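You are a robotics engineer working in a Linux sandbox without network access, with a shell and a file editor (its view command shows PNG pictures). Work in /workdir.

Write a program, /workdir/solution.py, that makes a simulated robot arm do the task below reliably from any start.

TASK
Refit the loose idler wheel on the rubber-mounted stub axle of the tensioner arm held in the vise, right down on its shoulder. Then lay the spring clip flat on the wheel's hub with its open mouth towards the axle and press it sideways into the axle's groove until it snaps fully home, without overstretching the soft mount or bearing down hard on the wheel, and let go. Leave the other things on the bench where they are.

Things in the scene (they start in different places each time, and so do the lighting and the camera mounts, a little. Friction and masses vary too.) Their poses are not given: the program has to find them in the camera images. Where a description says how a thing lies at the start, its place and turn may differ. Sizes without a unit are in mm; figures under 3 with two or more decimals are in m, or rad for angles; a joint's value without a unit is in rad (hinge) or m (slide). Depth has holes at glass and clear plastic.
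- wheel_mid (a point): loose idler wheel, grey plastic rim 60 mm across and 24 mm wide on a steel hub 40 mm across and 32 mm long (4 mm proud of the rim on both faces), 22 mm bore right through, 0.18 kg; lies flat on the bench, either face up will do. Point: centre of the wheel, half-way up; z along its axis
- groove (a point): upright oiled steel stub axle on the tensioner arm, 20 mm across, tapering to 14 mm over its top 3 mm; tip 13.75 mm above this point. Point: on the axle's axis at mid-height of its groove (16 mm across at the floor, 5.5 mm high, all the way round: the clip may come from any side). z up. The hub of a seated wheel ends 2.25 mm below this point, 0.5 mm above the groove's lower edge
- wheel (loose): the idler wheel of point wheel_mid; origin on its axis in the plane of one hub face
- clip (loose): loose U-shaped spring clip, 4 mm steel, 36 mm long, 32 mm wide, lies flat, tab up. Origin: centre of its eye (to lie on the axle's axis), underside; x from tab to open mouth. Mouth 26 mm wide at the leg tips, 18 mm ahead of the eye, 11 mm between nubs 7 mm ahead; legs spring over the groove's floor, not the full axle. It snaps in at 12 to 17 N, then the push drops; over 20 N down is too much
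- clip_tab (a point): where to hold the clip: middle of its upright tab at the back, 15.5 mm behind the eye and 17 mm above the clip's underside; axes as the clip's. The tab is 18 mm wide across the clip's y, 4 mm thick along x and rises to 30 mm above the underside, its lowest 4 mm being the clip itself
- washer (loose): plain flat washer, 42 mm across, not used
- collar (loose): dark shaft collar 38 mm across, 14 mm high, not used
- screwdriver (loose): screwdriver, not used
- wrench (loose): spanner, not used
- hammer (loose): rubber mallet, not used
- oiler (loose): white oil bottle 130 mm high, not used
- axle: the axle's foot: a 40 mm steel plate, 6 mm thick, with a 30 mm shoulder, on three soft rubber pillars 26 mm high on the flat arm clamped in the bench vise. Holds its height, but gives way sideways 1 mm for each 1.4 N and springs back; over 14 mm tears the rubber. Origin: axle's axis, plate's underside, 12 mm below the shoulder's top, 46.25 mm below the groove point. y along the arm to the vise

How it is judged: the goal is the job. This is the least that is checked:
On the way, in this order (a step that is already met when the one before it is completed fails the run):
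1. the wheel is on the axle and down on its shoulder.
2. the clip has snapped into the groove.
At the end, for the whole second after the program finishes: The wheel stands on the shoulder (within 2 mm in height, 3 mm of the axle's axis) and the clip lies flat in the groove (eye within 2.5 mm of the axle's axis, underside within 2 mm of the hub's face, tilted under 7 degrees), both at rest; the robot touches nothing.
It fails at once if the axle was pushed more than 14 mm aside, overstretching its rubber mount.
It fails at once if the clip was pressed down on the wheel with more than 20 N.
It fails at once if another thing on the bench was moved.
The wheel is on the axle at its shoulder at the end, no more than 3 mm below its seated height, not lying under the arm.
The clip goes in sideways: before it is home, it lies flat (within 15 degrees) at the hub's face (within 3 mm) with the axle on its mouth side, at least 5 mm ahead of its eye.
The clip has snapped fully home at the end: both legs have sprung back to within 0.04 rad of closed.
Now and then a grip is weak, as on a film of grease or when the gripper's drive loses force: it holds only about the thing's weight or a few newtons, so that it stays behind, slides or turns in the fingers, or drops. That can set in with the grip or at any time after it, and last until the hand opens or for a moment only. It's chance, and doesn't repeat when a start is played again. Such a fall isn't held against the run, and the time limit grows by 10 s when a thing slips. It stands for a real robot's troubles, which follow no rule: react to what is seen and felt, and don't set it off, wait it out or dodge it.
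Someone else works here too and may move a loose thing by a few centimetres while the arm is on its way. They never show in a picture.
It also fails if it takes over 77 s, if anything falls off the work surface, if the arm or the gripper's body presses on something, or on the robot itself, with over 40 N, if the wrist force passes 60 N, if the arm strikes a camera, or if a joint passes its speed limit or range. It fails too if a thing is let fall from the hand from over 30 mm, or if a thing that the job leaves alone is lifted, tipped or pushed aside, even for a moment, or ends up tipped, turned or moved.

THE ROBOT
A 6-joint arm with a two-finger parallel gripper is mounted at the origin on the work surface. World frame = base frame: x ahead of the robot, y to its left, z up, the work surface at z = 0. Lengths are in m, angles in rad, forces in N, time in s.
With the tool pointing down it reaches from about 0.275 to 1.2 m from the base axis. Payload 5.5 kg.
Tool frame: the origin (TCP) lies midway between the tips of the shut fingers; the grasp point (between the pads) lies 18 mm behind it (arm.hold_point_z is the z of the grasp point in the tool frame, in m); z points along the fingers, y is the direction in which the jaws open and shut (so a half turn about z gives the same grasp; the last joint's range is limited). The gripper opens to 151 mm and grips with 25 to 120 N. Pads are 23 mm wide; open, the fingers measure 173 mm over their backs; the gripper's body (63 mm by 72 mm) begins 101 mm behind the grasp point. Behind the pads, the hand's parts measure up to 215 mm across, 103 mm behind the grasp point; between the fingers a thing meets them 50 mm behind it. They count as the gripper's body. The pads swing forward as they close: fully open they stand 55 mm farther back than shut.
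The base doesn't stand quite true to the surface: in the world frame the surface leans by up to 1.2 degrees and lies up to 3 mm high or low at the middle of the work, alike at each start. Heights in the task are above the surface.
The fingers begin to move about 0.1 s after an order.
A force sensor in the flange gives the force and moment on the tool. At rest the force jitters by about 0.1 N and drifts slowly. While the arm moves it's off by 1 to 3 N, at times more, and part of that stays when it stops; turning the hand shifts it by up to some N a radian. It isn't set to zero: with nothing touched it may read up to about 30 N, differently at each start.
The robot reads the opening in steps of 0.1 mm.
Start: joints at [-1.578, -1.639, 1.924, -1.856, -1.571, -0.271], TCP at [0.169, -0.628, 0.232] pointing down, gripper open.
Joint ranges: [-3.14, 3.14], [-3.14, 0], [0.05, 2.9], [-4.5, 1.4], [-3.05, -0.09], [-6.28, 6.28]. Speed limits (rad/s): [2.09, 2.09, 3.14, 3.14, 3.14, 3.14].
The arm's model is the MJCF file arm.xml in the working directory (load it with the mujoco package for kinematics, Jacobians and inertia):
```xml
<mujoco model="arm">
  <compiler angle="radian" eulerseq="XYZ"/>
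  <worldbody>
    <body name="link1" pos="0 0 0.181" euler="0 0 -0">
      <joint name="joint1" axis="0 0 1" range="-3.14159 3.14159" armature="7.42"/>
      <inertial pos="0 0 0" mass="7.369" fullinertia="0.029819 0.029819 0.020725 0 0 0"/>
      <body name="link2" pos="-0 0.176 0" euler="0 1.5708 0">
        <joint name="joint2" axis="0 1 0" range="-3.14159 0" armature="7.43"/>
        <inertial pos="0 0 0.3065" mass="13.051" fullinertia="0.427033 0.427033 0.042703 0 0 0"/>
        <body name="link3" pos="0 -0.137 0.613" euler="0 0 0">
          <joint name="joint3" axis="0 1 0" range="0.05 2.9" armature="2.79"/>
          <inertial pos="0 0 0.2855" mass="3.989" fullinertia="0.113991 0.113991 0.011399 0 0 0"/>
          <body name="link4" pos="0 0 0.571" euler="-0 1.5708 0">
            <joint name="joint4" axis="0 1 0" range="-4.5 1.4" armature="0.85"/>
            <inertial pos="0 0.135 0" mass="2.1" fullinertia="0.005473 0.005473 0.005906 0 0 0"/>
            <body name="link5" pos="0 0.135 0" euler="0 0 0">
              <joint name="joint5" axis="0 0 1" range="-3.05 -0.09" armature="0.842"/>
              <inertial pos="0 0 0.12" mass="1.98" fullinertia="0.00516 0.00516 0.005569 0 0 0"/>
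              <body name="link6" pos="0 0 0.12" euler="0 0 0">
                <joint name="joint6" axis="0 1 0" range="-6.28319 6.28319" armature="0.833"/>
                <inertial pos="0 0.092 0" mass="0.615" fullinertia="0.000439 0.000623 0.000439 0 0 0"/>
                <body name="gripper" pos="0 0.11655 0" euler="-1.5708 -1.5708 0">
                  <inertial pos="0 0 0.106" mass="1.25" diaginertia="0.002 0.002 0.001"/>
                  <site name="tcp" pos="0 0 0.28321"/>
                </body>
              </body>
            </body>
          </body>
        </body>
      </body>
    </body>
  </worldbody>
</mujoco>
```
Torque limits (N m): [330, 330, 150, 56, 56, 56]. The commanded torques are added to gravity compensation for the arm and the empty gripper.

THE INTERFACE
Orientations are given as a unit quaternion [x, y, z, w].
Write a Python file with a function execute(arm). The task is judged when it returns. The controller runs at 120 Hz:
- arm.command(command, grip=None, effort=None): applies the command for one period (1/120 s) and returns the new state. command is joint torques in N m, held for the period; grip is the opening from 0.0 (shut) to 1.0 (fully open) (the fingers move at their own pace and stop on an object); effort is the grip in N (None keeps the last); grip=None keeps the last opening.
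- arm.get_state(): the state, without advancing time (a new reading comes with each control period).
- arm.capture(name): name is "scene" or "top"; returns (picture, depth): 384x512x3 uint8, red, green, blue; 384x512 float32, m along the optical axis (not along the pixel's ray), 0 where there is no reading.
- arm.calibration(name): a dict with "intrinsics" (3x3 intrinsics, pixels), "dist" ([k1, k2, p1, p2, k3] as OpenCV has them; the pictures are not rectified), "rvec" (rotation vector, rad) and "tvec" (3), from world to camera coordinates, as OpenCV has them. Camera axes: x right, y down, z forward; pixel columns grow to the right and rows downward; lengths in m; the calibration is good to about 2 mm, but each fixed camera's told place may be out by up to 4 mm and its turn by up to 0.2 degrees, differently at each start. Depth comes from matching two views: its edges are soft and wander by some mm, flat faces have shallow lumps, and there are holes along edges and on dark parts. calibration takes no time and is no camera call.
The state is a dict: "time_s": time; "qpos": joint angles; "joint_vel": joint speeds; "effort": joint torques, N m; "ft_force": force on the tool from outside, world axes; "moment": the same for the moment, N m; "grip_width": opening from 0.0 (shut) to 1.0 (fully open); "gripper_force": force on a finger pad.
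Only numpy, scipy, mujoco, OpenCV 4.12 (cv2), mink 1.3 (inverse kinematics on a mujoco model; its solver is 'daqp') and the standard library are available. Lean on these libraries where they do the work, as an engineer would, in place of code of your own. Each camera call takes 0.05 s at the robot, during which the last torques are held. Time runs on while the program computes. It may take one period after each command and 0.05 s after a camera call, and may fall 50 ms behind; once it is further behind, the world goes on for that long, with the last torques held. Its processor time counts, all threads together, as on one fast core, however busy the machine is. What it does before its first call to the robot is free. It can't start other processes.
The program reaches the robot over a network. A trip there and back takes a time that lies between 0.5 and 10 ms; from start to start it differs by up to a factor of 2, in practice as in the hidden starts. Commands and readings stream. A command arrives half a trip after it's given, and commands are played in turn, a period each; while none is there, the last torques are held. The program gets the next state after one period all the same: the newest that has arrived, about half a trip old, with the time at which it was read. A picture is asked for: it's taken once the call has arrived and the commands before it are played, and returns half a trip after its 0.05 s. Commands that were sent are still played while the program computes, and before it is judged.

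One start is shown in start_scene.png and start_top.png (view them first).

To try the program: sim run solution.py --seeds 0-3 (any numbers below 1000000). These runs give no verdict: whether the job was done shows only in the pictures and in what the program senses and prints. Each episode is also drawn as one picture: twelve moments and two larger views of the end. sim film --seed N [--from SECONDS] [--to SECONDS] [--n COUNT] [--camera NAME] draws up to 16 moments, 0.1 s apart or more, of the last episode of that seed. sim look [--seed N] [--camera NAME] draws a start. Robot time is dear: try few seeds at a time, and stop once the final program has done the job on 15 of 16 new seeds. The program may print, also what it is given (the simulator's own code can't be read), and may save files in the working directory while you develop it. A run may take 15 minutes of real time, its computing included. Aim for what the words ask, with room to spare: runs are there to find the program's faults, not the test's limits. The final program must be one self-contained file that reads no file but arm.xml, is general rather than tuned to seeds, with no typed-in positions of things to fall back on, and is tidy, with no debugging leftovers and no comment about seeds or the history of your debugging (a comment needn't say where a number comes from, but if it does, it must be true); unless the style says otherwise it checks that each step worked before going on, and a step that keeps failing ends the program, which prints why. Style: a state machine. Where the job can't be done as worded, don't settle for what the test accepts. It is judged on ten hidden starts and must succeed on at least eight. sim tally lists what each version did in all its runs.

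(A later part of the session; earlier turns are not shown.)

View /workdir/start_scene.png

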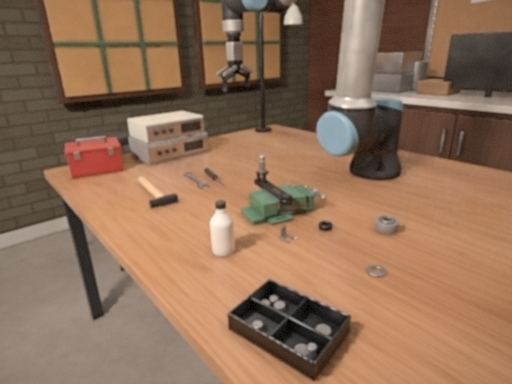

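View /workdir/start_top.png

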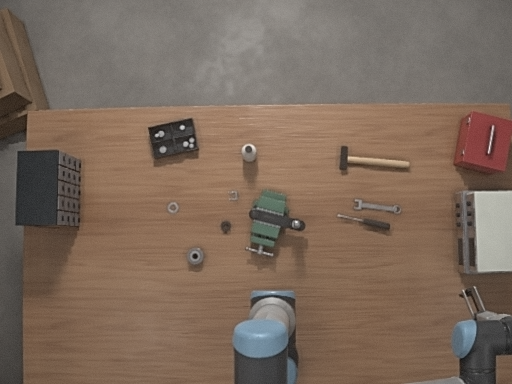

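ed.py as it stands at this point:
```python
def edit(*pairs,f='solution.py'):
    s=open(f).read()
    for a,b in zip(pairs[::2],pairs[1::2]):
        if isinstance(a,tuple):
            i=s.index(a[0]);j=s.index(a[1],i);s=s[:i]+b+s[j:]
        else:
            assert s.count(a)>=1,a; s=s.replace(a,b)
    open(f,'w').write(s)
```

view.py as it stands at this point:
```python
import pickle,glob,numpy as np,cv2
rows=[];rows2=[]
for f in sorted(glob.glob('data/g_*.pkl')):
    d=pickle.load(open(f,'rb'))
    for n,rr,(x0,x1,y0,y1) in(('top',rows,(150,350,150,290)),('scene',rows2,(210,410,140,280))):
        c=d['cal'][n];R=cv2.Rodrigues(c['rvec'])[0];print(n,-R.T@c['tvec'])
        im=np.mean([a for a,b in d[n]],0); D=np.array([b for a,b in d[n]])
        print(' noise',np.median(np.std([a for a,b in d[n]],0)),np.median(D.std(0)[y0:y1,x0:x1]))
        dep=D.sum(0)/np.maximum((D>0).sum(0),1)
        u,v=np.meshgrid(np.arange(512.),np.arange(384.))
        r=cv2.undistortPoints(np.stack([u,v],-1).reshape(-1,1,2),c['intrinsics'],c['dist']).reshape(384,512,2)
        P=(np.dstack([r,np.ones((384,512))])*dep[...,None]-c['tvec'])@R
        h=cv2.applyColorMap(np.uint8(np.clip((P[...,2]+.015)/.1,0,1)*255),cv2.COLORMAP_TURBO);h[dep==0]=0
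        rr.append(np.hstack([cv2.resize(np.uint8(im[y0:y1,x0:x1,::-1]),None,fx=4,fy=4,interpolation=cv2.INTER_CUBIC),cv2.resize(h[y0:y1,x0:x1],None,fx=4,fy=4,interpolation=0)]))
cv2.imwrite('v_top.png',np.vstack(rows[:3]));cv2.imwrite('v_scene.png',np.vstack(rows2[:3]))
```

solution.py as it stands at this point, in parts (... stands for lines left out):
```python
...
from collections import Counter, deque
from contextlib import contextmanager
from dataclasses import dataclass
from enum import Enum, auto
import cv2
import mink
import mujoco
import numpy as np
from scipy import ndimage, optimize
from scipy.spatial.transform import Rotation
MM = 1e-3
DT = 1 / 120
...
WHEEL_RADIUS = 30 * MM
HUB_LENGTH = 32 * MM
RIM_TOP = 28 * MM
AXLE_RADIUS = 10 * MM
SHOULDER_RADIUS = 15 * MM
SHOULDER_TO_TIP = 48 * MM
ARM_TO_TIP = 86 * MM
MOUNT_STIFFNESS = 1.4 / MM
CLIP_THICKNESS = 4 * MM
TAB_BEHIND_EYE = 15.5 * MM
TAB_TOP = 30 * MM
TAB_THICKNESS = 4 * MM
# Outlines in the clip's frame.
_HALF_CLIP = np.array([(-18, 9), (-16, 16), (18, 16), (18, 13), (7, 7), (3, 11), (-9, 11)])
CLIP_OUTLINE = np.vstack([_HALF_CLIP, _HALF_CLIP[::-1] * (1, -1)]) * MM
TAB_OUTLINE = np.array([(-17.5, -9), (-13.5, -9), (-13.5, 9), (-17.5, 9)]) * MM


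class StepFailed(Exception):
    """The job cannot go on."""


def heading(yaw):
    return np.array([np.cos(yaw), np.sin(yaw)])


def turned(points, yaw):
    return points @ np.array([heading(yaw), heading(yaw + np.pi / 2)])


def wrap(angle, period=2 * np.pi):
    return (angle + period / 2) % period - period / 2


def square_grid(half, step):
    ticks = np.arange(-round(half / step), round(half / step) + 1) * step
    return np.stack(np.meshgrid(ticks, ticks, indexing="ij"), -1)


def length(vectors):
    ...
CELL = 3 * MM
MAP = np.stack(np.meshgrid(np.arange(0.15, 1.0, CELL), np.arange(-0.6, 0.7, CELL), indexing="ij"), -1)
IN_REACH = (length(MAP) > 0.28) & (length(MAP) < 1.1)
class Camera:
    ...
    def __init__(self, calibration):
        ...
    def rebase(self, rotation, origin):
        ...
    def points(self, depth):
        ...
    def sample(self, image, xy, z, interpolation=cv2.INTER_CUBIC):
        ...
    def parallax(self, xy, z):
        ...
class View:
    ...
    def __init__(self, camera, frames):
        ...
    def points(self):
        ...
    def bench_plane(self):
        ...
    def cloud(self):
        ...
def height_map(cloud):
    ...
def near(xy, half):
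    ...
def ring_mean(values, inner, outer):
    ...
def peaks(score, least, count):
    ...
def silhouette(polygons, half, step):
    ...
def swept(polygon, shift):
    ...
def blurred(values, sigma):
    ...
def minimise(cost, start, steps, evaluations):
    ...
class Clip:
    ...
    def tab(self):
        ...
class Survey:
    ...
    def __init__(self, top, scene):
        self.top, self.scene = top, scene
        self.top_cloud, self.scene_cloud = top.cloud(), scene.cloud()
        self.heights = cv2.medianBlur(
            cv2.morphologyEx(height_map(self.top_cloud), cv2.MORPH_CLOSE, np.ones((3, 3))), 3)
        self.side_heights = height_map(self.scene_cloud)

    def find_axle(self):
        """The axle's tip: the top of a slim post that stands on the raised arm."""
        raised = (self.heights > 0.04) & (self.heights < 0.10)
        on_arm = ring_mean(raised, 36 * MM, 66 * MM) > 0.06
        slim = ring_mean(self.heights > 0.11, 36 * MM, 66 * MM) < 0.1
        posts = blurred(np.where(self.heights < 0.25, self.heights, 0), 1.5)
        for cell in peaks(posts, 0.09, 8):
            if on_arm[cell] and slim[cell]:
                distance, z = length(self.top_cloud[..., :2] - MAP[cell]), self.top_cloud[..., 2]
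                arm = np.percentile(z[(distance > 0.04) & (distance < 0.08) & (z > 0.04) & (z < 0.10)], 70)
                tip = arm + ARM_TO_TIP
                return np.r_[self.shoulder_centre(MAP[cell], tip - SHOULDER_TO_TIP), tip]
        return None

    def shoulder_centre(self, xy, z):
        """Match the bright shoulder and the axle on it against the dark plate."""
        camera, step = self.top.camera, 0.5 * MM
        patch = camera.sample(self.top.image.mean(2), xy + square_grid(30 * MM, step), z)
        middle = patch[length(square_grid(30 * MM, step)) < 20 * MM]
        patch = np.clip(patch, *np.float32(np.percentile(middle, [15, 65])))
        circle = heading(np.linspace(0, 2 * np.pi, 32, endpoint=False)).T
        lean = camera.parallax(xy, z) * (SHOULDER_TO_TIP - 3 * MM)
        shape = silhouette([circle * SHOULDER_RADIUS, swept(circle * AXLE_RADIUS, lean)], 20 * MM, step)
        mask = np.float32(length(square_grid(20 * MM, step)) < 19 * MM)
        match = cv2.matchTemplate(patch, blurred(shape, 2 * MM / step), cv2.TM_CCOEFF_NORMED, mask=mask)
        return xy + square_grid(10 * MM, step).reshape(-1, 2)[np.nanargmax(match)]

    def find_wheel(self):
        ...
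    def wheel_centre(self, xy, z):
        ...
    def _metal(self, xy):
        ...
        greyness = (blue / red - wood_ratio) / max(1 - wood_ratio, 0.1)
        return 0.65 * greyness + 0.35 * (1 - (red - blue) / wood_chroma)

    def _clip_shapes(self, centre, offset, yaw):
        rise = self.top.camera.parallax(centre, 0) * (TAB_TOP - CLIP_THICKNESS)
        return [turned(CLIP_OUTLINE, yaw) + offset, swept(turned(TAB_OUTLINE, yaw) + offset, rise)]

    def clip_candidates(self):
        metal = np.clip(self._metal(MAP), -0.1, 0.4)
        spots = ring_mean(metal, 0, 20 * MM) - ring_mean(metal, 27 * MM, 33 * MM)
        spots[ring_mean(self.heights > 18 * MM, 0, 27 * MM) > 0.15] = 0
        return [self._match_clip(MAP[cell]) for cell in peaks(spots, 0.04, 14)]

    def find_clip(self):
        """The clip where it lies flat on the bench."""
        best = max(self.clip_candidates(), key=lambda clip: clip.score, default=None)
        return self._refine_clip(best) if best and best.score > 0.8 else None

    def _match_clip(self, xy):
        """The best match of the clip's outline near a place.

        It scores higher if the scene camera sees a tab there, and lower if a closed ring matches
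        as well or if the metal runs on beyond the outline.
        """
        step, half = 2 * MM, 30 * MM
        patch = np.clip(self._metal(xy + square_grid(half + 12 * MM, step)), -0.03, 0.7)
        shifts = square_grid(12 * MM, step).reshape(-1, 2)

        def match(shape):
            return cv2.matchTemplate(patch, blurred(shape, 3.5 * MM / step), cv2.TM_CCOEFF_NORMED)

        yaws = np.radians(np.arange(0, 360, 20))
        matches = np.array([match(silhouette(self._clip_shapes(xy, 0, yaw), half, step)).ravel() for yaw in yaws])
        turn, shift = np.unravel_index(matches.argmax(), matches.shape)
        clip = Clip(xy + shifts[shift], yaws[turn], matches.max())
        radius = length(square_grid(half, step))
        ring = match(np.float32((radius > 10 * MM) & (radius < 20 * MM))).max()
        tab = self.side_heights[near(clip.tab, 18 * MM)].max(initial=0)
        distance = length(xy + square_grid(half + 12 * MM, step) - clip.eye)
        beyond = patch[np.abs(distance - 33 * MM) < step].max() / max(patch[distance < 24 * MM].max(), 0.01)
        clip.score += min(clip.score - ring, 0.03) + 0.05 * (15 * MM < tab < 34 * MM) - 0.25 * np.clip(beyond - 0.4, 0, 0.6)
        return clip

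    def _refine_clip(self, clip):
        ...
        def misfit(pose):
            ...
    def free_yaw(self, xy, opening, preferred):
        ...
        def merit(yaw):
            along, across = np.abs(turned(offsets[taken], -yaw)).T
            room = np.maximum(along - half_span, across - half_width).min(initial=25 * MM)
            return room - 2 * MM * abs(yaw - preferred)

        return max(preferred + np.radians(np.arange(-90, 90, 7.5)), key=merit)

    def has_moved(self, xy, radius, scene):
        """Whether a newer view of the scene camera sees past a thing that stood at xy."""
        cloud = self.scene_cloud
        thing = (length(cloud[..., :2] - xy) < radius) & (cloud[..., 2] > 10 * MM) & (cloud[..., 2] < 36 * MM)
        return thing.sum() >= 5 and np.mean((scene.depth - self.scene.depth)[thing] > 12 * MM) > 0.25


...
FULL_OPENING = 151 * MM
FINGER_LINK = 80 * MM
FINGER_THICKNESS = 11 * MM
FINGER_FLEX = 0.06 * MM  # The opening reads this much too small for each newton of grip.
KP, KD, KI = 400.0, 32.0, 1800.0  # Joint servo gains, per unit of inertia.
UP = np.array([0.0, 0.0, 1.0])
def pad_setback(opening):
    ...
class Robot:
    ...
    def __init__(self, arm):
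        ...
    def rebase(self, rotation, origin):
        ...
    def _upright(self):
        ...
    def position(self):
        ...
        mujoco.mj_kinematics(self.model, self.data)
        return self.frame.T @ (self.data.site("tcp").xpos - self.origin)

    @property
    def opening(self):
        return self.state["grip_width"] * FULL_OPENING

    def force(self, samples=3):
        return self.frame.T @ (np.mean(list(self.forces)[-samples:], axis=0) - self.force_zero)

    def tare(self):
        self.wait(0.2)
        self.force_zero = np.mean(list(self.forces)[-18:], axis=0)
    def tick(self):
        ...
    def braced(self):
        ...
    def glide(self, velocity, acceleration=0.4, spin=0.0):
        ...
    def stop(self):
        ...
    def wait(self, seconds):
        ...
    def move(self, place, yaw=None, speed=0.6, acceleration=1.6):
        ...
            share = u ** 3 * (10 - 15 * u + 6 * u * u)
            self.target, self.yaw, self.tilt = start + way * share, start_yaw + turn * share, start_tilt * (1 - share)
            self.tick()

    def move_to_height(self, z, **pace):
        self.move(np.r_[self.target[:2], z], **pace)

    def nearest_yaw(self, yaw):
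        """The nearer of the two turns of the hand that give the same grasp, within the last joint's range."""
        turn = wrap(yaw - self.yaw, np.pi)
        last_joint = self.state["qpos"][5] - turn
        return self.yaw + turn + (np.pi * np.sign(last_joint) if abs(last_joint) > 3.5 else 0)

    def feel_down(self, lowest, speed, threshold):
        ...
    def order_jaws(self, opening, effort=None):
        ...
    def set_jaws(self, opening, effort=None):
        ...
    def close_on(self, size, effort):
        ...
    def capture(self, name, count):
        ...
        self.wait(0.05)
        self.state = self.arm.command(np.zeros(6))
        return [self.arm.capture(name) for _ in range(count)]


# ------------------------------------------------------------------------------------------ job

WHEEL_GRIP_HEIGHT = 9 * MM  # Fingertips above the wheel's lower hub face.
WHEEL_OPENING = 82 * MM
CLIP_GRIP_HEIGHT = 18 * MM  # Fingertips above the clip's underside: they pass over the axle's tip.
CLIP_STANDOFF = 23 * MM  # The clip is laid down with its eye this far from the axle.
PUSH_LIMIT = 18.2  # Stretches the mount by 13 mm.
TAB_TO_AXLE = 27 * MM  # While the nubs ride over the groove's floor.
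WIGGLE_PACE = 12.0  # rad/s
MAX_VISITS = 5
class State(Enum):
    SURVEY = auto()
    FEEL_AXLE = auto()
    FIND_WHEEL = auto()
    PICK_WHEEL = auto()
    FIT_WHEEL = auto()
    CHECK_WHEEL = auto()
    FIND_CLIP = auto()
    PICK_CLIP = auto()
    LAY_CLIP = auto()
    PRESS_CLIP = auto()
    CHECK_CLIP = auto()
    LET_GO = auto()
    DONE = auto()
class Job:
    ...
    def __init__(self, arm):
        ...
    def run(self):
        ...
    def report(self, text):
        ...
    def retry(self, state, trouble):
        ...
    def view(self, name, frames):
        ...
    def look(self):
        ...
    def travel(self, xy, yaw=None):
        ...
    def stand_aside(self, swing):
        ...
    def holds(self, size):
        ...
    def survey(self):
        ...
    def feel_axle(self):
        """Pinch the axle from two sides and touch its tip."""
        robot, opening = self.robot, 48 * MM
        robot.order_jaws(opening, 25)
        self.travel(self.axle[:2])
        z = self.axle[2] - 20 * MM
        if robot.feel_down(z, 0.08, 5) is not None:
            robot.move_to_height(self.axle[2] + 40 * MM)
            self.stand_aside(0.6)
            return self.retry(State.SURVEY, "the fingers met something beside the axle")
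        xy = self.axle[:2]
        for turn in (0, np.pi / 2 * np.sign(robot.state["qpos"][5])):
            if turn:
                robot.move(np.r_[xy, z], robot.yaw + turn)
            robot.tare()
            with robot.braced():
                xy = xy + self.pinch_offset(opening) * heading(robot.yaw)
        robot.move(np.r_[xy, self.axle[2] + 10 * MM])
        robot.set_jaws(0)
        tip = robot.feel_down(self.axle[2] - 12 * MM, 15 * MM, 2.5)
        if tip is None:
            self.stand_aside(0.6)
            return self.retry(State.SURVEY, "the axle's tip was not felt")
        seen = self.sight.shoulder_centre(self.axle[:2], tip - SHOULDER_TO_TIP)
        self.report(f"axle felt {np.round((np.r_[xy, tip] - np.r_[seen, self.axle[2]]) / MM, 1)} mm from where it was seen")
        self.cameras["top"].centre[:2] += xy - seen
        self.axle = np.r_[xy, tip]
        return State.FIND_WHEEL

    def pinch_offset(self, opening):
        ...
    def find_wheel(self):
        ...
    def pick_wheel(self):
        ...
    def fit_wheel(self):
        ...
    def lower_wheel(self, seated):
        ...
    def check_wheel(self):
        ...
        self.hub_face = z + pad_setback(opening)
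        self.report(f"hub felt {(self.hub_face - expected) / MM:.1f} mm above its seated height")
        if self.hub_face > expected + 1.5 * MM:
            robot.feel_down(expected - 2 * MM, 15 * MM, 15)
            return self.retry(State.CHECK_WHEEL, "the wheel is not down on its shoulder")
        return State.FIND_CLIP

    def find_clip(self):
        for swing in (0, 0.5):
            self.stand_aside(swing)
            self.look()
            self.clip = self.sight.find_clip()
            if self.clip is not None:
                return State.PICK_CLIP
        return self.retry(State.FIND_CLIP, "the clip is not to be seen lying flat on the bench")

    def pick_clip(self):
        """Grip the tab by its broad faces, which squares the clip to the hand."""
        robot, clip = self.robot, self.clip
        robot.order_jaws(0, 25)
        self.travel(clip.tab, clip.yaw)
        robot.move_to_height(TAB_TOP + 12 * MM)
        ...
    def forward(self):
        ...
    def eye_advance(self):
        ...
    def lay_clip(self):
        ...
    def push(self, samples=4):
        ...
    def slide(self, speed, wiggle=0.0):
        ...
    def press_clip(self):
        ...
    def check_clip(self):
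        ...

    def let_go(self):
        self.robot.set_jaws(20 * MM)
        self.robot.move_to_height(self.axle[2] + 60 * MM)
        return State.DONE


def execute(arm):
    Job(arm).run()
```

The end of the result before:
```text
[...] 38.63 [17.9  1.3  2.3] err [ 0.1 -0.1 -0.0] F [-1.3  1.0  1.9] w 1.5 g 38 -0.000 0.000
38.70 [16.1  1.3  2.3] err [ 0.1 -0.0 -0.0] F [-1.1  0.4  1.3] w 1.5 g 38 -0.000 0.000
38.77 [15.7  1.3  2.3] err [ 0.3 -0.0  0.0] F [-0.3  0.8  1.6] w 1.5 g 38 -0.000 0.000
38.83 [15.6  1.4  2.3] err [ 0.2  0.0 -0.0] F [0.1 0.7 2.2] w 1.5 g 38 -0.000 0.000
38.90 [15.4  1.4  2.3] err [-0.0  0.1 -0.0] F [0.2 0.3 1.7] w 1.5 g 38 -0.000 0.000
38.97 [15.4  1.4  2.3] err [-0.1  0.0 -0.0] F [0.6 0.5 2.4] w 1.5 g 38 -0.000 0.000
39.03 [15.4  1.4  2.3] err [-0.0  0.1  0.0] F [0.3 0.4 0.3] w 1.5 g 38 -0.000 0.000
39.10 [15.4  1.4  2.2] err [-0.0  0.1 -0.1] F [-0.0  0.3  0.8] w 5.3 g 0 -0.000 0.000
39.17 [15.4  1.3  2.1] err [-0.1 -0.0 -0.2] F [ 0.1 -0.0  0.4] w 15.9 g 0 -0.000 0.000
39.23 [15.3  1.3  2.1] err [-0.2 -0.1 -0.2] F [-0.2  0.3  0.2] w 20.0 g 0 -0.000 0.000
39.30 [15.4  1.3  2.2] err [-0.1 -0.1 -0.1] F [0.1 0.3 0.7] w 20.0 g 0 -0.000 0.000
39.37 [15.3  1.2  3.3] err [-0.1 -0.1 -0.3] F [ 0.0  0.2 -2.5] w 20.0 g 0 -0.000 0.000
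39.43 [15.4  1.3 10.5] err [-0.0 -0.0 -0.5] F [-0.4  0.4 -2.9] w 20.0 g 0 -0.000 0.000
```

```bash
cd /workdir; python - <<'E'
from ed import edit
edit(('    def find_axle','    def shoulder_centre'),'''    def find_axle(self):
        """The axle's tip: the top of a slim post that stands on the dark, raised arm."""
        on_arm = ring_mean((self.heights > 0.04) & (self.heights < 0.10), 36 * MM, 66 * MM) > 0.06
        slim = ring_mean(self.heights > 0.11, 36 * MM, 66 * MM) < 0.1
        posts = blurred(np.where(self.heights < 0.25, self.heights, 0), 1.5)
        foot = ring_mean(self.top.camera.sample(self.top.image[..., 2], MAP, 0.09), 15 * MM, 24 * MM)
        cells = [cell for cell in peaks(posts, 0.09, 12) if on_arm[cell] and slim[cell]]
        if not cells:
            return None
        xy = MAP[min(cells, key=lambda cell: foot[cell])]
        distance, z = length(self.top_cloud[..., :2] - xy), self.top_cloud[..., 2]
        tip = np.percentile(z[(distance > 0.04) & (distance < 0.08) & (z > 0.04) & (z < 0.10)], 70) + ARM_TO_TIP
        return np.r_[self.shoulder_centre(xy, tip - SHOULDER_TO_TIP), tip]

''',
('    def clip_candidates','    def _match_clip'),'''    def find_clip(self):
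        """The clip where it lies flat on the bench."""
        metal = np.clip(self._metal(MAP), -0.1, 0.4)
        spots = ring_mean(metal, 0, 20 * MM) - ring_mean(metal, 27 * MM, 33 * MM)
        spots[ring_mean(self.heights > 18 * MM, 0, 27 * MM) > 0.15] = 0
        matches = [self._match_clip(MAP[cell]) for cell in peaks(spots, 0.04, 14)]
        best = max(matches, key=lambda clip: clip.score, default=None)
        return self._refine_clip(best) if best and best.score > 0.8 else None

''',
('    def has_moved','# ----'),'''    def safe_height(self, xy, opening):
        """How low the fingertips can go at xy before the hand comes near anything in sight."""
        window = near(xy, 0.12)
        hand = np.interp(length(MAP[window] - xy), [opening / 2 + 25 * MM, 0.12], [0, 0.11])
        return (np.where(self.heights[window] < 0.2, self.heights[window], 0) - hand).max() + 10 * MM

    def has_moved(self, xy, radius, scene):
        """Whether a thing that stood at xy is at another distance in a newer view of the scene camera."""
        before, change = self.scene_cloud, np.abs(scene.depth - self.scene.depth)
        thing = ((length(before[..., :2] - xy) < radius) & (before[..., 2] > 8 * MM) & (before[..., 2] < 36 * MM)
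                 & (scene.cloud()[..., 2] < 36 * MM))
        return thing.sum() >= 5 and np.mean(change[thing] > 10 * MM) > 0.35


''',
('    def nearest_yaw','    def nearest_yaw'),'',
'''        self.report(f"axle felt''','''        self.report(f"axle felt''',
('WHEEL_GRIP_HEIGHT = 9','def execute'),'''WHEEL_GRIP_HEIGHT = 10 * MM  # Fingertips above the wheel's lower hub face.
WHEEL_OPENING = 82 * MM
CLIP_GRIP_HEIGHT = 18 * MM  # Fingertips above the clip's underside: they pass over the axle's tip.
CLIP_OPENING = 20 * MM
CLIP_STANDOFF = 23 * MM  # The clip is laid down with its eye this far from the axle.
TAB_TO_AXLE = 27 * MM  # While the nubs ride over the groove's floor.
PUSH_LIMIT = 12.8 * MM * MOUNT_STIFFNESS
WIGGLE = 0.06  # rad
WIGGLE_PACE = 12.0  # rad/s
FIRM_GRIP = 22.0  # N
MAX_VISITS = 5


class State(Enum):
    SURVEY = auto()
    FEEL_AXLE = auto()
    FIND_WHEEL = auto()
    PICK_WHEEL = auto()
    FIT_WHEEL = auto()
    PUT_WHEEL_BACK = auto()
    CHECK_WHEEL = auto()
    FIND_CLIP = auto()
    PICK_CLIP = auto()
    LAY_CLIP = auto()
    PRESS_CLIP = auto()
    CHECK_CLIP = auto()
    BACK_OFF = auto()
    PUT_CLIP_BACK = auto()
    LET_GO = auto()
    DONE = auto()


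class Job:
    """The state machine. Each state is the method of its name, which returns the next state."""

    def __init__(self, arm):
        self.calibrations = {name: arm.calibration(name) for name in ("top", "scene")}
        self.robot = Robot(arm)
        self.cameras = {}
        self.sight = None  # The latest Survey.
        self.axle = None  # Place of its tip.
        self.hub_face = None  # Height on the seated wheel.
        self.wheel = self.clip = None  # As last seen on the bench.
        self.picked_at = None
        self.forward = None  # Direction of the held clip's mouth.
        self.presses = 0  # With the present grasp.
        self.trouble = None

    def run(self):
        state, visits = State.SURVEY, Counter()
        while state is not State.DONE and visits[state] < MAX_VISITS:
            visits[state] += 1
            state = getattr(self, state.name.lower())()
        self.robot.wait(0.2)
        if state is State.DONE:
            self.report("done: the wheel is seated and the clip is home")
        else:
            self.report(f"giving up after {MAX_VISITS} tries at {state.name}: {self.trouble}")

    def report(self, text):
        print(f"{self.robot.state['time_s']:5.1f} s  {text}")

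    def retry(self, state, trouble):
        self.trouble = trouble
        self.report(f"{trouble}; going to {state.name}")
        return state

    # Shared steps.

    def view(self, name, frames):
        return View(self.cameras[name], self.robot.capture(name, frames))

    def search(self, finder):
        """Look for a part from above the axle and, failing that, from farther aside."""
        for swing in (0, 0.7):
            self.stand_aside(swing)
            self.sight = Survey(self.view("top", 3), self.view("scene", 3))
            found = finder(self.sight)
            if found is not None:
                return found
        return None

    def stand_aside(self, swing):
        """Clear the top camera's view, by an angle about the base to the right of the axle."""
        self.travel(turned(self.axle[:2], -swing))

    def travel(self, xy, yaw=None):
        """Go above a place, high enough to carry a part over the axle."""
        robot, z = self.robot, self.axle[2] + 40 * MM
        if robot.target[2] < z - 5 * MM:
            robot.move_to_height(z)
        radius = length(np.linspace(robot.target[:2], xy, 10)).min()
        robot.move(np.r_[xy, z], None if yaw is None else robot.nearest_yaw(yaw), speed=min(0.6, 1.2 * radius))

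    def come_down(self, z, opening):
        """Lower the hand, by feel where it is near other things. Returns whether the way was free."""
        robot = self.robot
        safe = min(self.sight.safe_height(robot.target[:2], opening), robot.target[2])
        robot.move_to_height(max(z, safe))
        return safe <= z or robot.feel_down(z, 50 * MM, 4) is None

    def holds(self, size):
        """Whether a thing of this size is between the pads, however weakly gripped."""
        return abs(self.robot.opening + FINGER_FLEX * self.robot.squeeze - size) < 2 * MM + 0.05 * size

    def grips_firmly(self):
        return self.robot.squeeze > FIRM_GRIP

    def grip_and_lift(self, size, effort):
        """Returns whether the part came up in a firm grip."""
        robot = self.robot
        self.picked_at = robot.target
        robot.close_on(size, effort)
        if self.holds(size) and self.grips_firmly():
            robot.move_to_height(robot.target[2] + 20 * MM)
        return self.holds(size) and self.grips_firmly()

    def put_back(self, size, opening):
        """Set the part down where it was picked, if it is still in the hand, and open."""
        robot = self.robot
        if self.holds(size) and length((robot.target - self.picked_at)[:2]) > MM:
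            self.travel(self.picked_at[:2])
            robot.move_to_height(self.picked_at[2] + 25 * MM)
        if self.holds(size):
            robot.feel_down(self.picked_at[2], 25 * MM, 4)
        robot.set_jaws(opening)

    # The axle.

    def survey(self):
        """Find the bench, work in its frame from here on, and find the axle."""
        self.cameras = {name: Camera(calibration) for name, calibration in self.calibrations.items()}
        top, scene = self.view("top", 4), self.view("scene", 2)
        a, b, c = (top.bench_plane() + scene.bench_plane()) / 2
        rotation = Rotation.from_rotvec([b, -a, 0]).as_matrix()
        for device in (self.robot, *self.cameras.values()):
            device.rebase(rotation, c * UP)
        self.sight = Survey(top, scene)
        self.axle = self.sight.find_axle()
        if self.axle is None:
            return self.retry(State.SURVEY, "the axle is not to be seen")
        return State.FEEL_AXLE

    def feel_axle(self):
        """Pinch the axle from two sides and touch its tip."""
        robot, opening = self.robot, 50 * MM
        xy, z = self.axle[:2], self.axle[2] - 20 * MM
        robot.order_jaws(opening, 25)
        self.travel(xy)
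        tip = None
        if robot.feel_down(z, 70 * MM, 4) is None:
            quarter_turn = np.copysign(np.pi / 2, robot.state["qpos"][5])
            xy = xy + self.pinch_offset(opening) * heading(robot.yaw)
            for turn in (quarter_turn, -quarter_turn):
                robot.move(np.r_[xy, z], robot.yaw + turn)
                offset = self.pinch_offset(opening)
                xy = xy + offset * heading(robot.yaw)
                if abs(offset) < 9 * MM:  # Otherwise the pinch before caught the axle with the pads' edges.
                    break
            robot.move(np.r_[xy, self.axle[2] + 12 * MM])
            robot.set_jaws(0)
            tip = robot.feel_down(self.axle[2] - 12 * MM, 15 * MM, 2.5)
        if tip is None:
            self.stand_aside(0.7)
            return self.retry(State.SURVEY, "the axle was not felt where it was seen")
        self.cameras["top"].centre[:2] += xy - self.sight.shoulder_centre(self.axle[:2], tip - SHOULDER_TO_TIP)
        self.axle = np.r_[xy, tip]
        return State.FIND_WHEEL

    def pinch_offset(self, opening):
        """Close slowly until a pad bends the mount. Returns the axle's offset along the jaws."""
        robot, jaws = self.robot, heading(self.robot.yaw)
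        robot.tare()
        with robot.braced():
            for order in np.arange(opening, 2 * AXLE_RADIUS - MM, -45 * MM * DT):
                robot.order_jaws(order)
                robot.tick()
                if abs(robot.force()[:2] @ jaws) > 1.5:
                    break
            robot.wait(0.4)
            push = robot.force(18)[:2] @ jaws
            offset = push / MOUNT_STIFFNESS + np.sign(push) * max(robot.opening / 2 - AXLE_RADIUS, 0)
            robot.order_jaws(opening)
            robot.wait(0.2)
        return offset

    # The wheel.

    def find_wheel(self):
        self.robot.order_jaws(WHEEL_OPENING)
        self.wheel = self.search(Survey.find_wheel)
        if self.wheel is not None:
            return State.PICK_WHEEL
        # Once it has been in the hand, it may have slipped onto the axle.
        return self.retry(State.FIND_WHEEL if self.picked_at is None else State.CHECK_WHEEL,
                          "the wheel is not to be seen lying flat on the bench")

    def pick_wheel(self):
        robot = self.robot
        self.travel(self.wheel, self.sight.free_yaw(self.wheel, WHEEL_OPENING, robot.yaw))
        if not self.come_down(HUB_LENGTH + 20 * MM, WHEEL_OPENING):
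            return self.retry(State.FIND_WHEEL, "something is in the way to the wheel")
        if self.sight.has_moved(self.wheel, 42 * MM, self.view("scene", 3)):
            return self.retry(State.FIND_WHEEL, "the wheel has been moved")
        if robot.feel_down(WHEEL_GRIP_HEIGHT - pad_setback(2 * WHEEL_RADIUS), 50 * MM, 4) is not None:
            return self.retry(State.FIND_WHEEL, "the fingers came down on something")
        if not self.grip_and_lift(2 * WHEEL_RADIUS, 45):
            return self.retry(State.PUT_WHEEL_BACK, "no firm grip on the wheel")
        return State.FIT_WHEEL

    def put_wheel_back(self):
        self.put_back(2 * WHEEL_RADIUS, WHEEL_OPENING)
        return State.FIND_WHEEL

    def fit_wheel(self):
        robot = self.robot
        seated = self.axle[2] - SHOULDER_TO_TIP + self.picked_at[2]
        self.travel(self.axle[:2])
        if not self.holds(2 * WHEEL_RADIUS):
            return self.retry(State.FIND_WHEEL, "the wheel slipped out on the way")
        robot.move_to_height(seated + SHOULDER_TO_TIP + 16 * MM)
        # The jaws centre the wheel along their own direction, so a miss is most likely across it.
        for shift in np.array([0, 4, -4, 8, -8]) * MM:
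            if shift:
                robot.move_to_height(max(robot.target[2], seated + SHOULDER_TO_TIP) + 5 * MM)
                robot.move(np.r_[self.axle[:2] + shift * heading(robot.yaw + np.pi / 2), robot.target[2]])
            gap = self.lower_wheel(seated)
            if gap < 22 * MM or not self.holds(2 * WHEEL_RADIUS):
                robot.set_jaws(WHEEL_OPENING)
                return State.CHECK_WHEEL
            self.report(f"the wheel stopped {gap / MM:.0f} mm above the shoulder")
        return self.retry(State.PUT_WHEEL_BACK, "the wheel does not go onto the axle")

    def lower_wheel(self, seated):
        """Lower the wheel, yielding sideways, until it stops. Returns its height above the seat."""
        robot = self.robot
        robot.tare()
        while robot.force()[2] < 8 and length(robot.force()[:2]) < 10 and robot.target[2] > seated - 8 * MM:
            gap, side = robot.target[2] - seated, robot.force()[:2]
            is_sliding = 9 * MM < gap < SHOULDER_TO_TIP - 8 * MM and self.grips_firmly()
            robot.glide(np.r_[4 * MM * beyond(side, 1), -40 * MM if is_sliding else -18 * MM])
        z = robot.position[2]
        robot.move_to_height(z)
        return z - seated

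    def check_wheel(self):
        """Feel the hub's face on both sides of the axle, and press it down if it stands high."""
        robot, opening = self.robot, 28 * MM
        expected = self.axle[2] - SHOULDER_TO_TIP + HUB_LENGTH
        start = expected + 6 * MM
        if length(robot.target[:2] - self.axle[:2]) > 12 * MM:
            self.travel(self.axle[:2])
        robot.move(np.r_[self.axle[:2], max(start, robot.target[2])])
        robot.set_jaws(opening, 25)
        if robot.opening > opening + 3 * MM:
            robot.set_jaws(WHEEL_OPENING)
            robot.move_to_height(robot.target[2] + HUB_LENGTH)
            return self.retry(State.CHECK_WHEEL, "the wheel hangs high on the axle")
        z = robot.feel_down(start, 40 * MM, 3) if robot.target[2] > start + MM else None
        if z is None:
            z = robot.feel_down(expected - 6 * MM, 15 * MM, 3)
        if z is None:
            return self.retry(State.FIND_WHEEL, "the wheel is not on the axle")
        self.hub_face = z + pad_setback(opening)
        if self.hub_face > expected + MM:
            robot.feel_down(expected - 2 * MM, 15 * MM, 15)
            return self.retry(State.CHECK_WHEEL, "the wheel is not down on its shoulder")
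        self.report(f"the wheel is down, {(self.hub_face - expected) / MM:+.1f} mm from its seated height")
        return State.FIND_CLIP

    # The clip.

    def find_clip(self):
        self.clip = self.search(Survey.find_clip)
        if self.clip is None:
            return self.retry(State.FIND_CLIP, "the clip is not to be seen lying flat on the bench")
        return State.PICK_CLIP

    def pick_clip(self):
        """Feel the top of the tab, then grip its broad faces, which squares the clip to the hand."""
        robot, clip = self.robot, self.clip
        robot.order_jaws(0, 25)
        self.travel(clip.tab, clip.yaw)
        if not self.come_down(TAB_TOP + 12 * MM, 0):
            return self.retry(State.FIND_CLIP, "something is in the way to the clip")
        if self.sight.has_moved(clip.tab, 22 * MM, self.view("scene", 3)):
            return self.retry(State.FIND_CLIP, "the clip has been moved")
        top = robot.feel_down(TAB_TOP - 8 * MM, 12 * MM, 2)
        if top is None:
            return self.retry(State.FIND_CLIP, "the clip's tab was not felt")
        robot.move_to_height(top + 2 * MM)
        robot.set_jaws(CLIP_OPENING)
        if robot.feel_down(top - TAB_TOP + CLIP_GRIP_HEIGHT, 30 * MM, 3) is not None:
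            return self.retry(State.FIND_CLIP, "the fingers came down on the clip")
        if not self.grip_and_lift(TAB_THICKNESS, 100):
            return self.retry(State.PUT_CLIP_BACK, "no firm grip on the clip")
        self.forward = np.r_[heading(robot.yaw) * np.sign(np.cos(robot.yaw - clip.yaw)), 0]
        self.presses = 0
        return State.LAY_CLIP

    def put_clip_back(self):
        self.put_back(TAB_THICKNESS, CLIP_OPENING)
        return State.FIND_CLIP

    def lay_clip(self):
        robot, level = self.robot, self.hub_face + CLIP_GRIP_HEIGHT
        self.travel((self.axle - (CLIP_STANDOFF + TAB_BEHIND_EYE) * self.forward)[:2])
        if not self.holds(TAB_THICKNESS):
            return self.retry(State.PUT_CLIP_BACK, "the clip slipped out on the way")
        robot.move_to_height(level + 18 * MM)
        z = robot.feel_down(level + 2 * MM, 18 * MM, 2.5)
        if z is None:
            z = robot.feel_down(level - 3 * MM, 8 * MM, 2)
        if z is None or not -1.2 * MM < z - level < 2.5 * MM or not self.grips_firmly():
            return self.retry(State.PUT_CLIP_BACK, "the clip does not sit right in the fingers")
        return State.PRESS_CLIP

    def push(self):
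        return -self.robot.force(4) @ self.forward

    def eye_advance(self):
        """How far the held clip's eye is past the axle's place of rest."""
        return (self.robot.position - self.axle) @ self.forward + TAB_BEHIND_EYE

    def slide(self, speed, wiggle=0.0):
        """One period of sliding the clip along the hub.

        The push pitches the clip nose down in the pads, where its legs would drag on the hub.
        The hand leans against that until the hub is unloaded, and yields to any side load.
        A wiggle about the axle breaks the nubs' friction, which lessens the push that is needed.
        """
        robot, across = self.robot, np.cross(self.forward, UP)
        side, load = robot.force(6) @ across, robot.force(6)[2]
        lean, twist = robot.tilt @ across, robot.tilt[2]
        most_lean = 0.01 + 0.007 * max(self.push(), 0)
        lean_rate = np.clip(0.07 * (load - 0.3), 5 * (-0.01 - lean), 5 * (most_lean - lean))
        twist_rate = wiggle * WIGGLE_PACE * np.cos(WIGGLE_PACE * robot.state["time_s"]) - 3 * twist
        with robot.braced():
            robot.glide(speed * self.forward + MM * beyond(load, 6) * UP
                        + (3 * MM * beyond(side, 0.3) + TAB_TO_AXLE * robot.spin[2]) * across,
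                        spin=np.clip(lean_rate, -0.3, 0.15) * across + twist_rate * UP)

    def press_clip(self):
        self.presses += 1
        peak = 0
        while self.push() < PUSH_LIMIT and self.eye_advance() < 3.5 * MM:
            if not self.grips_firmly():
                return self.retry(State.BACK_OFF, "the grip on the clip gave way")
            peak = max(peak, self.push())
            if peak > 6 and self.push() < peak - 4:
                self.report(f"the push dropped after a peak of {peak:.1f} N")
                return State.CHECK_CLIP
            self.slide(12 * MM if peak < 8 else 4 * MM if peak < 14 else 2 * MM, WIGGLE if peak > 6 else 0)
        return self.retry(State.BACK_OFF, f"the clip did not snap in at {peak:.1f} N")

    def check_clip(self):
        """A clip that is home has the axle at its eye, and takes it along both ways."""
        for _ in range(40):
            self.slide(0)
        while self.push() < 4 and self.eye_advance() < 6 * MM:
            self.slide(10 * MM)
        axle_ahead = self.push() / MOUNT_STIFFNESS - self.eye_advance()
        if axle_ahead < 3 * MM and not self.grips_firmly():
            self.slide_to_rest()
            self.robot.set_jaws(CLIP_OPENING)
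            self.robot.close_on(TAB_THICKNESS, 100)
        while self.push() > -3 and self.eye_advance() > -6 * MM:
            self.slide(-10 * MM)
        if axle_ahead > 3 * MM or self.push() > -3:
            return self.retry(State.BACK_OFF, "the clip does not hold on to the axle")
        return State.LET_GO

    def slide_to_rest(self):
        """Bring the clip's eye to the axle's place of rest."""
        for _ in range(70):
            self.slide(np.clip(-8 * self.eye_advance(), -15 * MM, 15 * MM))

    def back_off(self):
        """Draw the clip away from the axle, unless it turns out to be caught on it."""
        while self.eye_advance() > -CLIP_STANDOFF:
            self.slide(-25 * MM)
            if self.push() < -6:
                self.slide_to_rest()
                return State.CHECK_CLIP
        self.robot.wait(0.2)
        return State.LAY_CLIP if self.grips_firmly() and self.presses < 2 else State.PUT_CLIP_BACK

    def let_go(self):
        self.slide_to_rest()
        self.robot.set_jaws(CLIP_OPENING)
        if self.robot.opening < CLIP_OPENING - 3 * MM:
            return self.retry(State.LET_GO, "the fingers did not open")
        self.robot.move_to_height(self.axle[2] + 60 * MM)
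        return State.DONE


''',
'''class StepFailed(Exception):
    """The job cannot go on."""


''','',
'''def square_grid''','''def beyond(value, band):
    """The part of a value that lies outside plus or minus band."""
    return value - np.clip(value, -band, band)


def square_grid''',
'        beyond = patch','        outside = patch',
''' + 0.05 * (15 * MM < tab < 34 * MM) - 0.25 * np.clip(beyond - 0.4, 0, 0.6)''',''' + 0.05 * (15 * MM < tab < 34 * MM)
        clip.score -= 0.25 * np.clip(outside - 0.4, 0, 0.6)''',
'''    def force(self''','''    @property
    def squeeze(self):
        return self.state["gripper_force"]

    def force(self''')
E
cat > tv2.py <<'E'
import pickle,glob,sys
from solution import *
np.set_printoptions(precision=1,suppress=True,linewidth=200)
for f in sorted(glob.glob('data/g_*.pkl')):
    d=pickle.load(open(f,'rb'));C={n:Camera(d['cal'][n]) for n in d['cal']}
    S=Survey(*[View(C[n],d[n][:3]) for n in('top','scene')]);c=S.find_clip();w=S.find_wheel();v=View(C['scene'],d['scene'][3:])
    print(S.find_axle()*1e3,round(c.score,2),S.has_moved(c.tab,.022,v),S.has_moved(w,.042,v),round(S.safe_height(c.tab,0),3),round(S.safe_height(w,.082),3))
for f in sorted(glob.glob('data/r_*.pkl')):
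    d=pickle.load(open(f,'rb'));C={n:Camera(d['cal'][n]) for n in d['cal']};V=d['V'];print(f)
    for i,(t,n,fr) in enumerate(V):
        if n=='top':
            S=Survey(View(C[n],fr),View(C['scene'],V[i+1][2]));c=S.find_clip();w=S.find_wheel()
            print('  %.1f'%t,None if w is None else w*1e3,c and (c.tab*1e3,round(np.degrees(c.yaw)),round(float(c.score),2)))
        elif V[i-1][1]=='scene':
            v=View(C[n],fr);xy,r=(w,.042) if w is not None else (c.tab,.022)
            b=S.scene_cloud;th=(length(b[...,:2]-xy)<r)&(b[...,2]>.008)&(b[...,2]<.036)&(v.cloud()[...,2]<.036)
            print('     moved?',th.sum(),np.mean(abs(v.depth-S.scene.depth)[th]>.01).round(2))
E
python tv2.py
```

```text
[683.5   1.5 152.8] 0.98 False False 0.021 0.043
[ 642.  -243.5  154.3] 0.95 False False 0.019 0.041
[ 582.  -211.5  152.1] 0.99 False False 0.019 0.038
[570.5 -84.  154.2] 0.99 False False 0.02 0.039
[480.5 -48.  151.2] 0.97 False False 0.036 0.041
[681.5 -97.5 149.5] 1.01 False False 0.024 0.04
[526.  -71.5 147.1] 0.97 False False 0.02 0.04
[ 502.  -216.   151.1] 0.98 False False 0.023 0.034
[506.5 -52.5 156.2] 0.91 False False 0.021 0.04
[636.  -13.  152.3] 0.99 False False 0.027 0.038
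[ 582. -148.  152.] 0.98 False False 0.024 0.038
[ 627.  -114.5  158.5] 0.91 False False 0.019 0.044
[ 540.5 -227.5  148.4] 0.97 False False 0.019 0.041
[ 572.5 -211.   153.2] 1.0 False False 0.017 0.039
[ 421.  -152.   152.6] 0.99 False False 0.022 0.042
[646.5 -75.  156.2] 0.95 False False 0.021 0.042
data/r_00291.pkl
  0.1 [540.7 293.7] (array([473.4, 253.1]), 109, 0.98)
  10.5 [540.7 293.8] (array([473.5, 252.7]), 108, 0.98)
     moved? 439 0.03
  23.4 [ 729.2 -291.3] (array([473.3, 252.9]), 109, 0.98)
     moved? 158 0.01
data/r_03163.pkl
  0.1 [610.1 206.3] (array([482.7, 379.5]), 1, 0.99)
  10.4 [610.  206.3] (array([482.5, 379.4]), 1, 0.99)
     moved? 439 0.59
  14.9 [598.  227.4] (array([482.6, 379.5]), 1, 0.99)
     moved? 447 0.0
  28.3 [ 716.6 -278.9] (array([482.5, 379.9]), 0, 0.99)
     moved? 105 0.12
data/r_03534.pkl
  0.1 [397.8 332.4] (array([654.1, 284.4]), 273, 0.95)
  9.9 [397.8 332.4] (array([654.5, 283.9]), 272, 0.94)
     moved? 406 0.01
  24.8 None (array([654.5, 283.9]), 272, 0.94)
     moved? 54 0.02
data/r_10409.pkl
  0.1 [473.  446.4] (array([585.4, 147.5]), 145, 0.96)
  10.2 [473.  446.4] (array([585.2, 147.6]), 145, 0.96)
     moved? 618 0.02
  23.9 None (array([585.3, 146.9]), 144, 0.96)
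     moved? 25 0.04
data/r_11462.pkl
  0.1 [604.  196.2] (array([435.4, 377.7]), -2, 1.01)
  10.6 [604.  196.2] (array([435.6, 377. ]), 0, 1.01)
     moved? 417 0.02
  23.3 [ 698.9 -245.1] (array([435.6, 377. ]), 0, 1.01)
     moved? 106 0.07
data/r_24339.pkl
  0.1 [590.4 350.9] (array([623.6, 191.9]), 144, 0.96)
  10.2 [590.8 351.4] (array([623.7, 191.9]), 143, 0.96)
     moved? 586 0.01
  24.6 None (array([624. , 192.3]), 145, 0.96)
     moved? 24 0.0
data/r_44108.pkl
  0.1 [473.6 351.3] (array([494.2, 244.8]), 116, 0.99)
  9.9 [473.6 351.4] (array([494.5, 244.5]), 117, 0.98)
     moved? 477 0.53
  15.0 [490.2 342. ] (array([494.2, 244.7]), 117, 0.99)
     moved? 484 0.01
  28.8 [ 714.3 -217.1] (array([494.2, 244.9]), 116, 0.99)
     moved? 127 0.03
```

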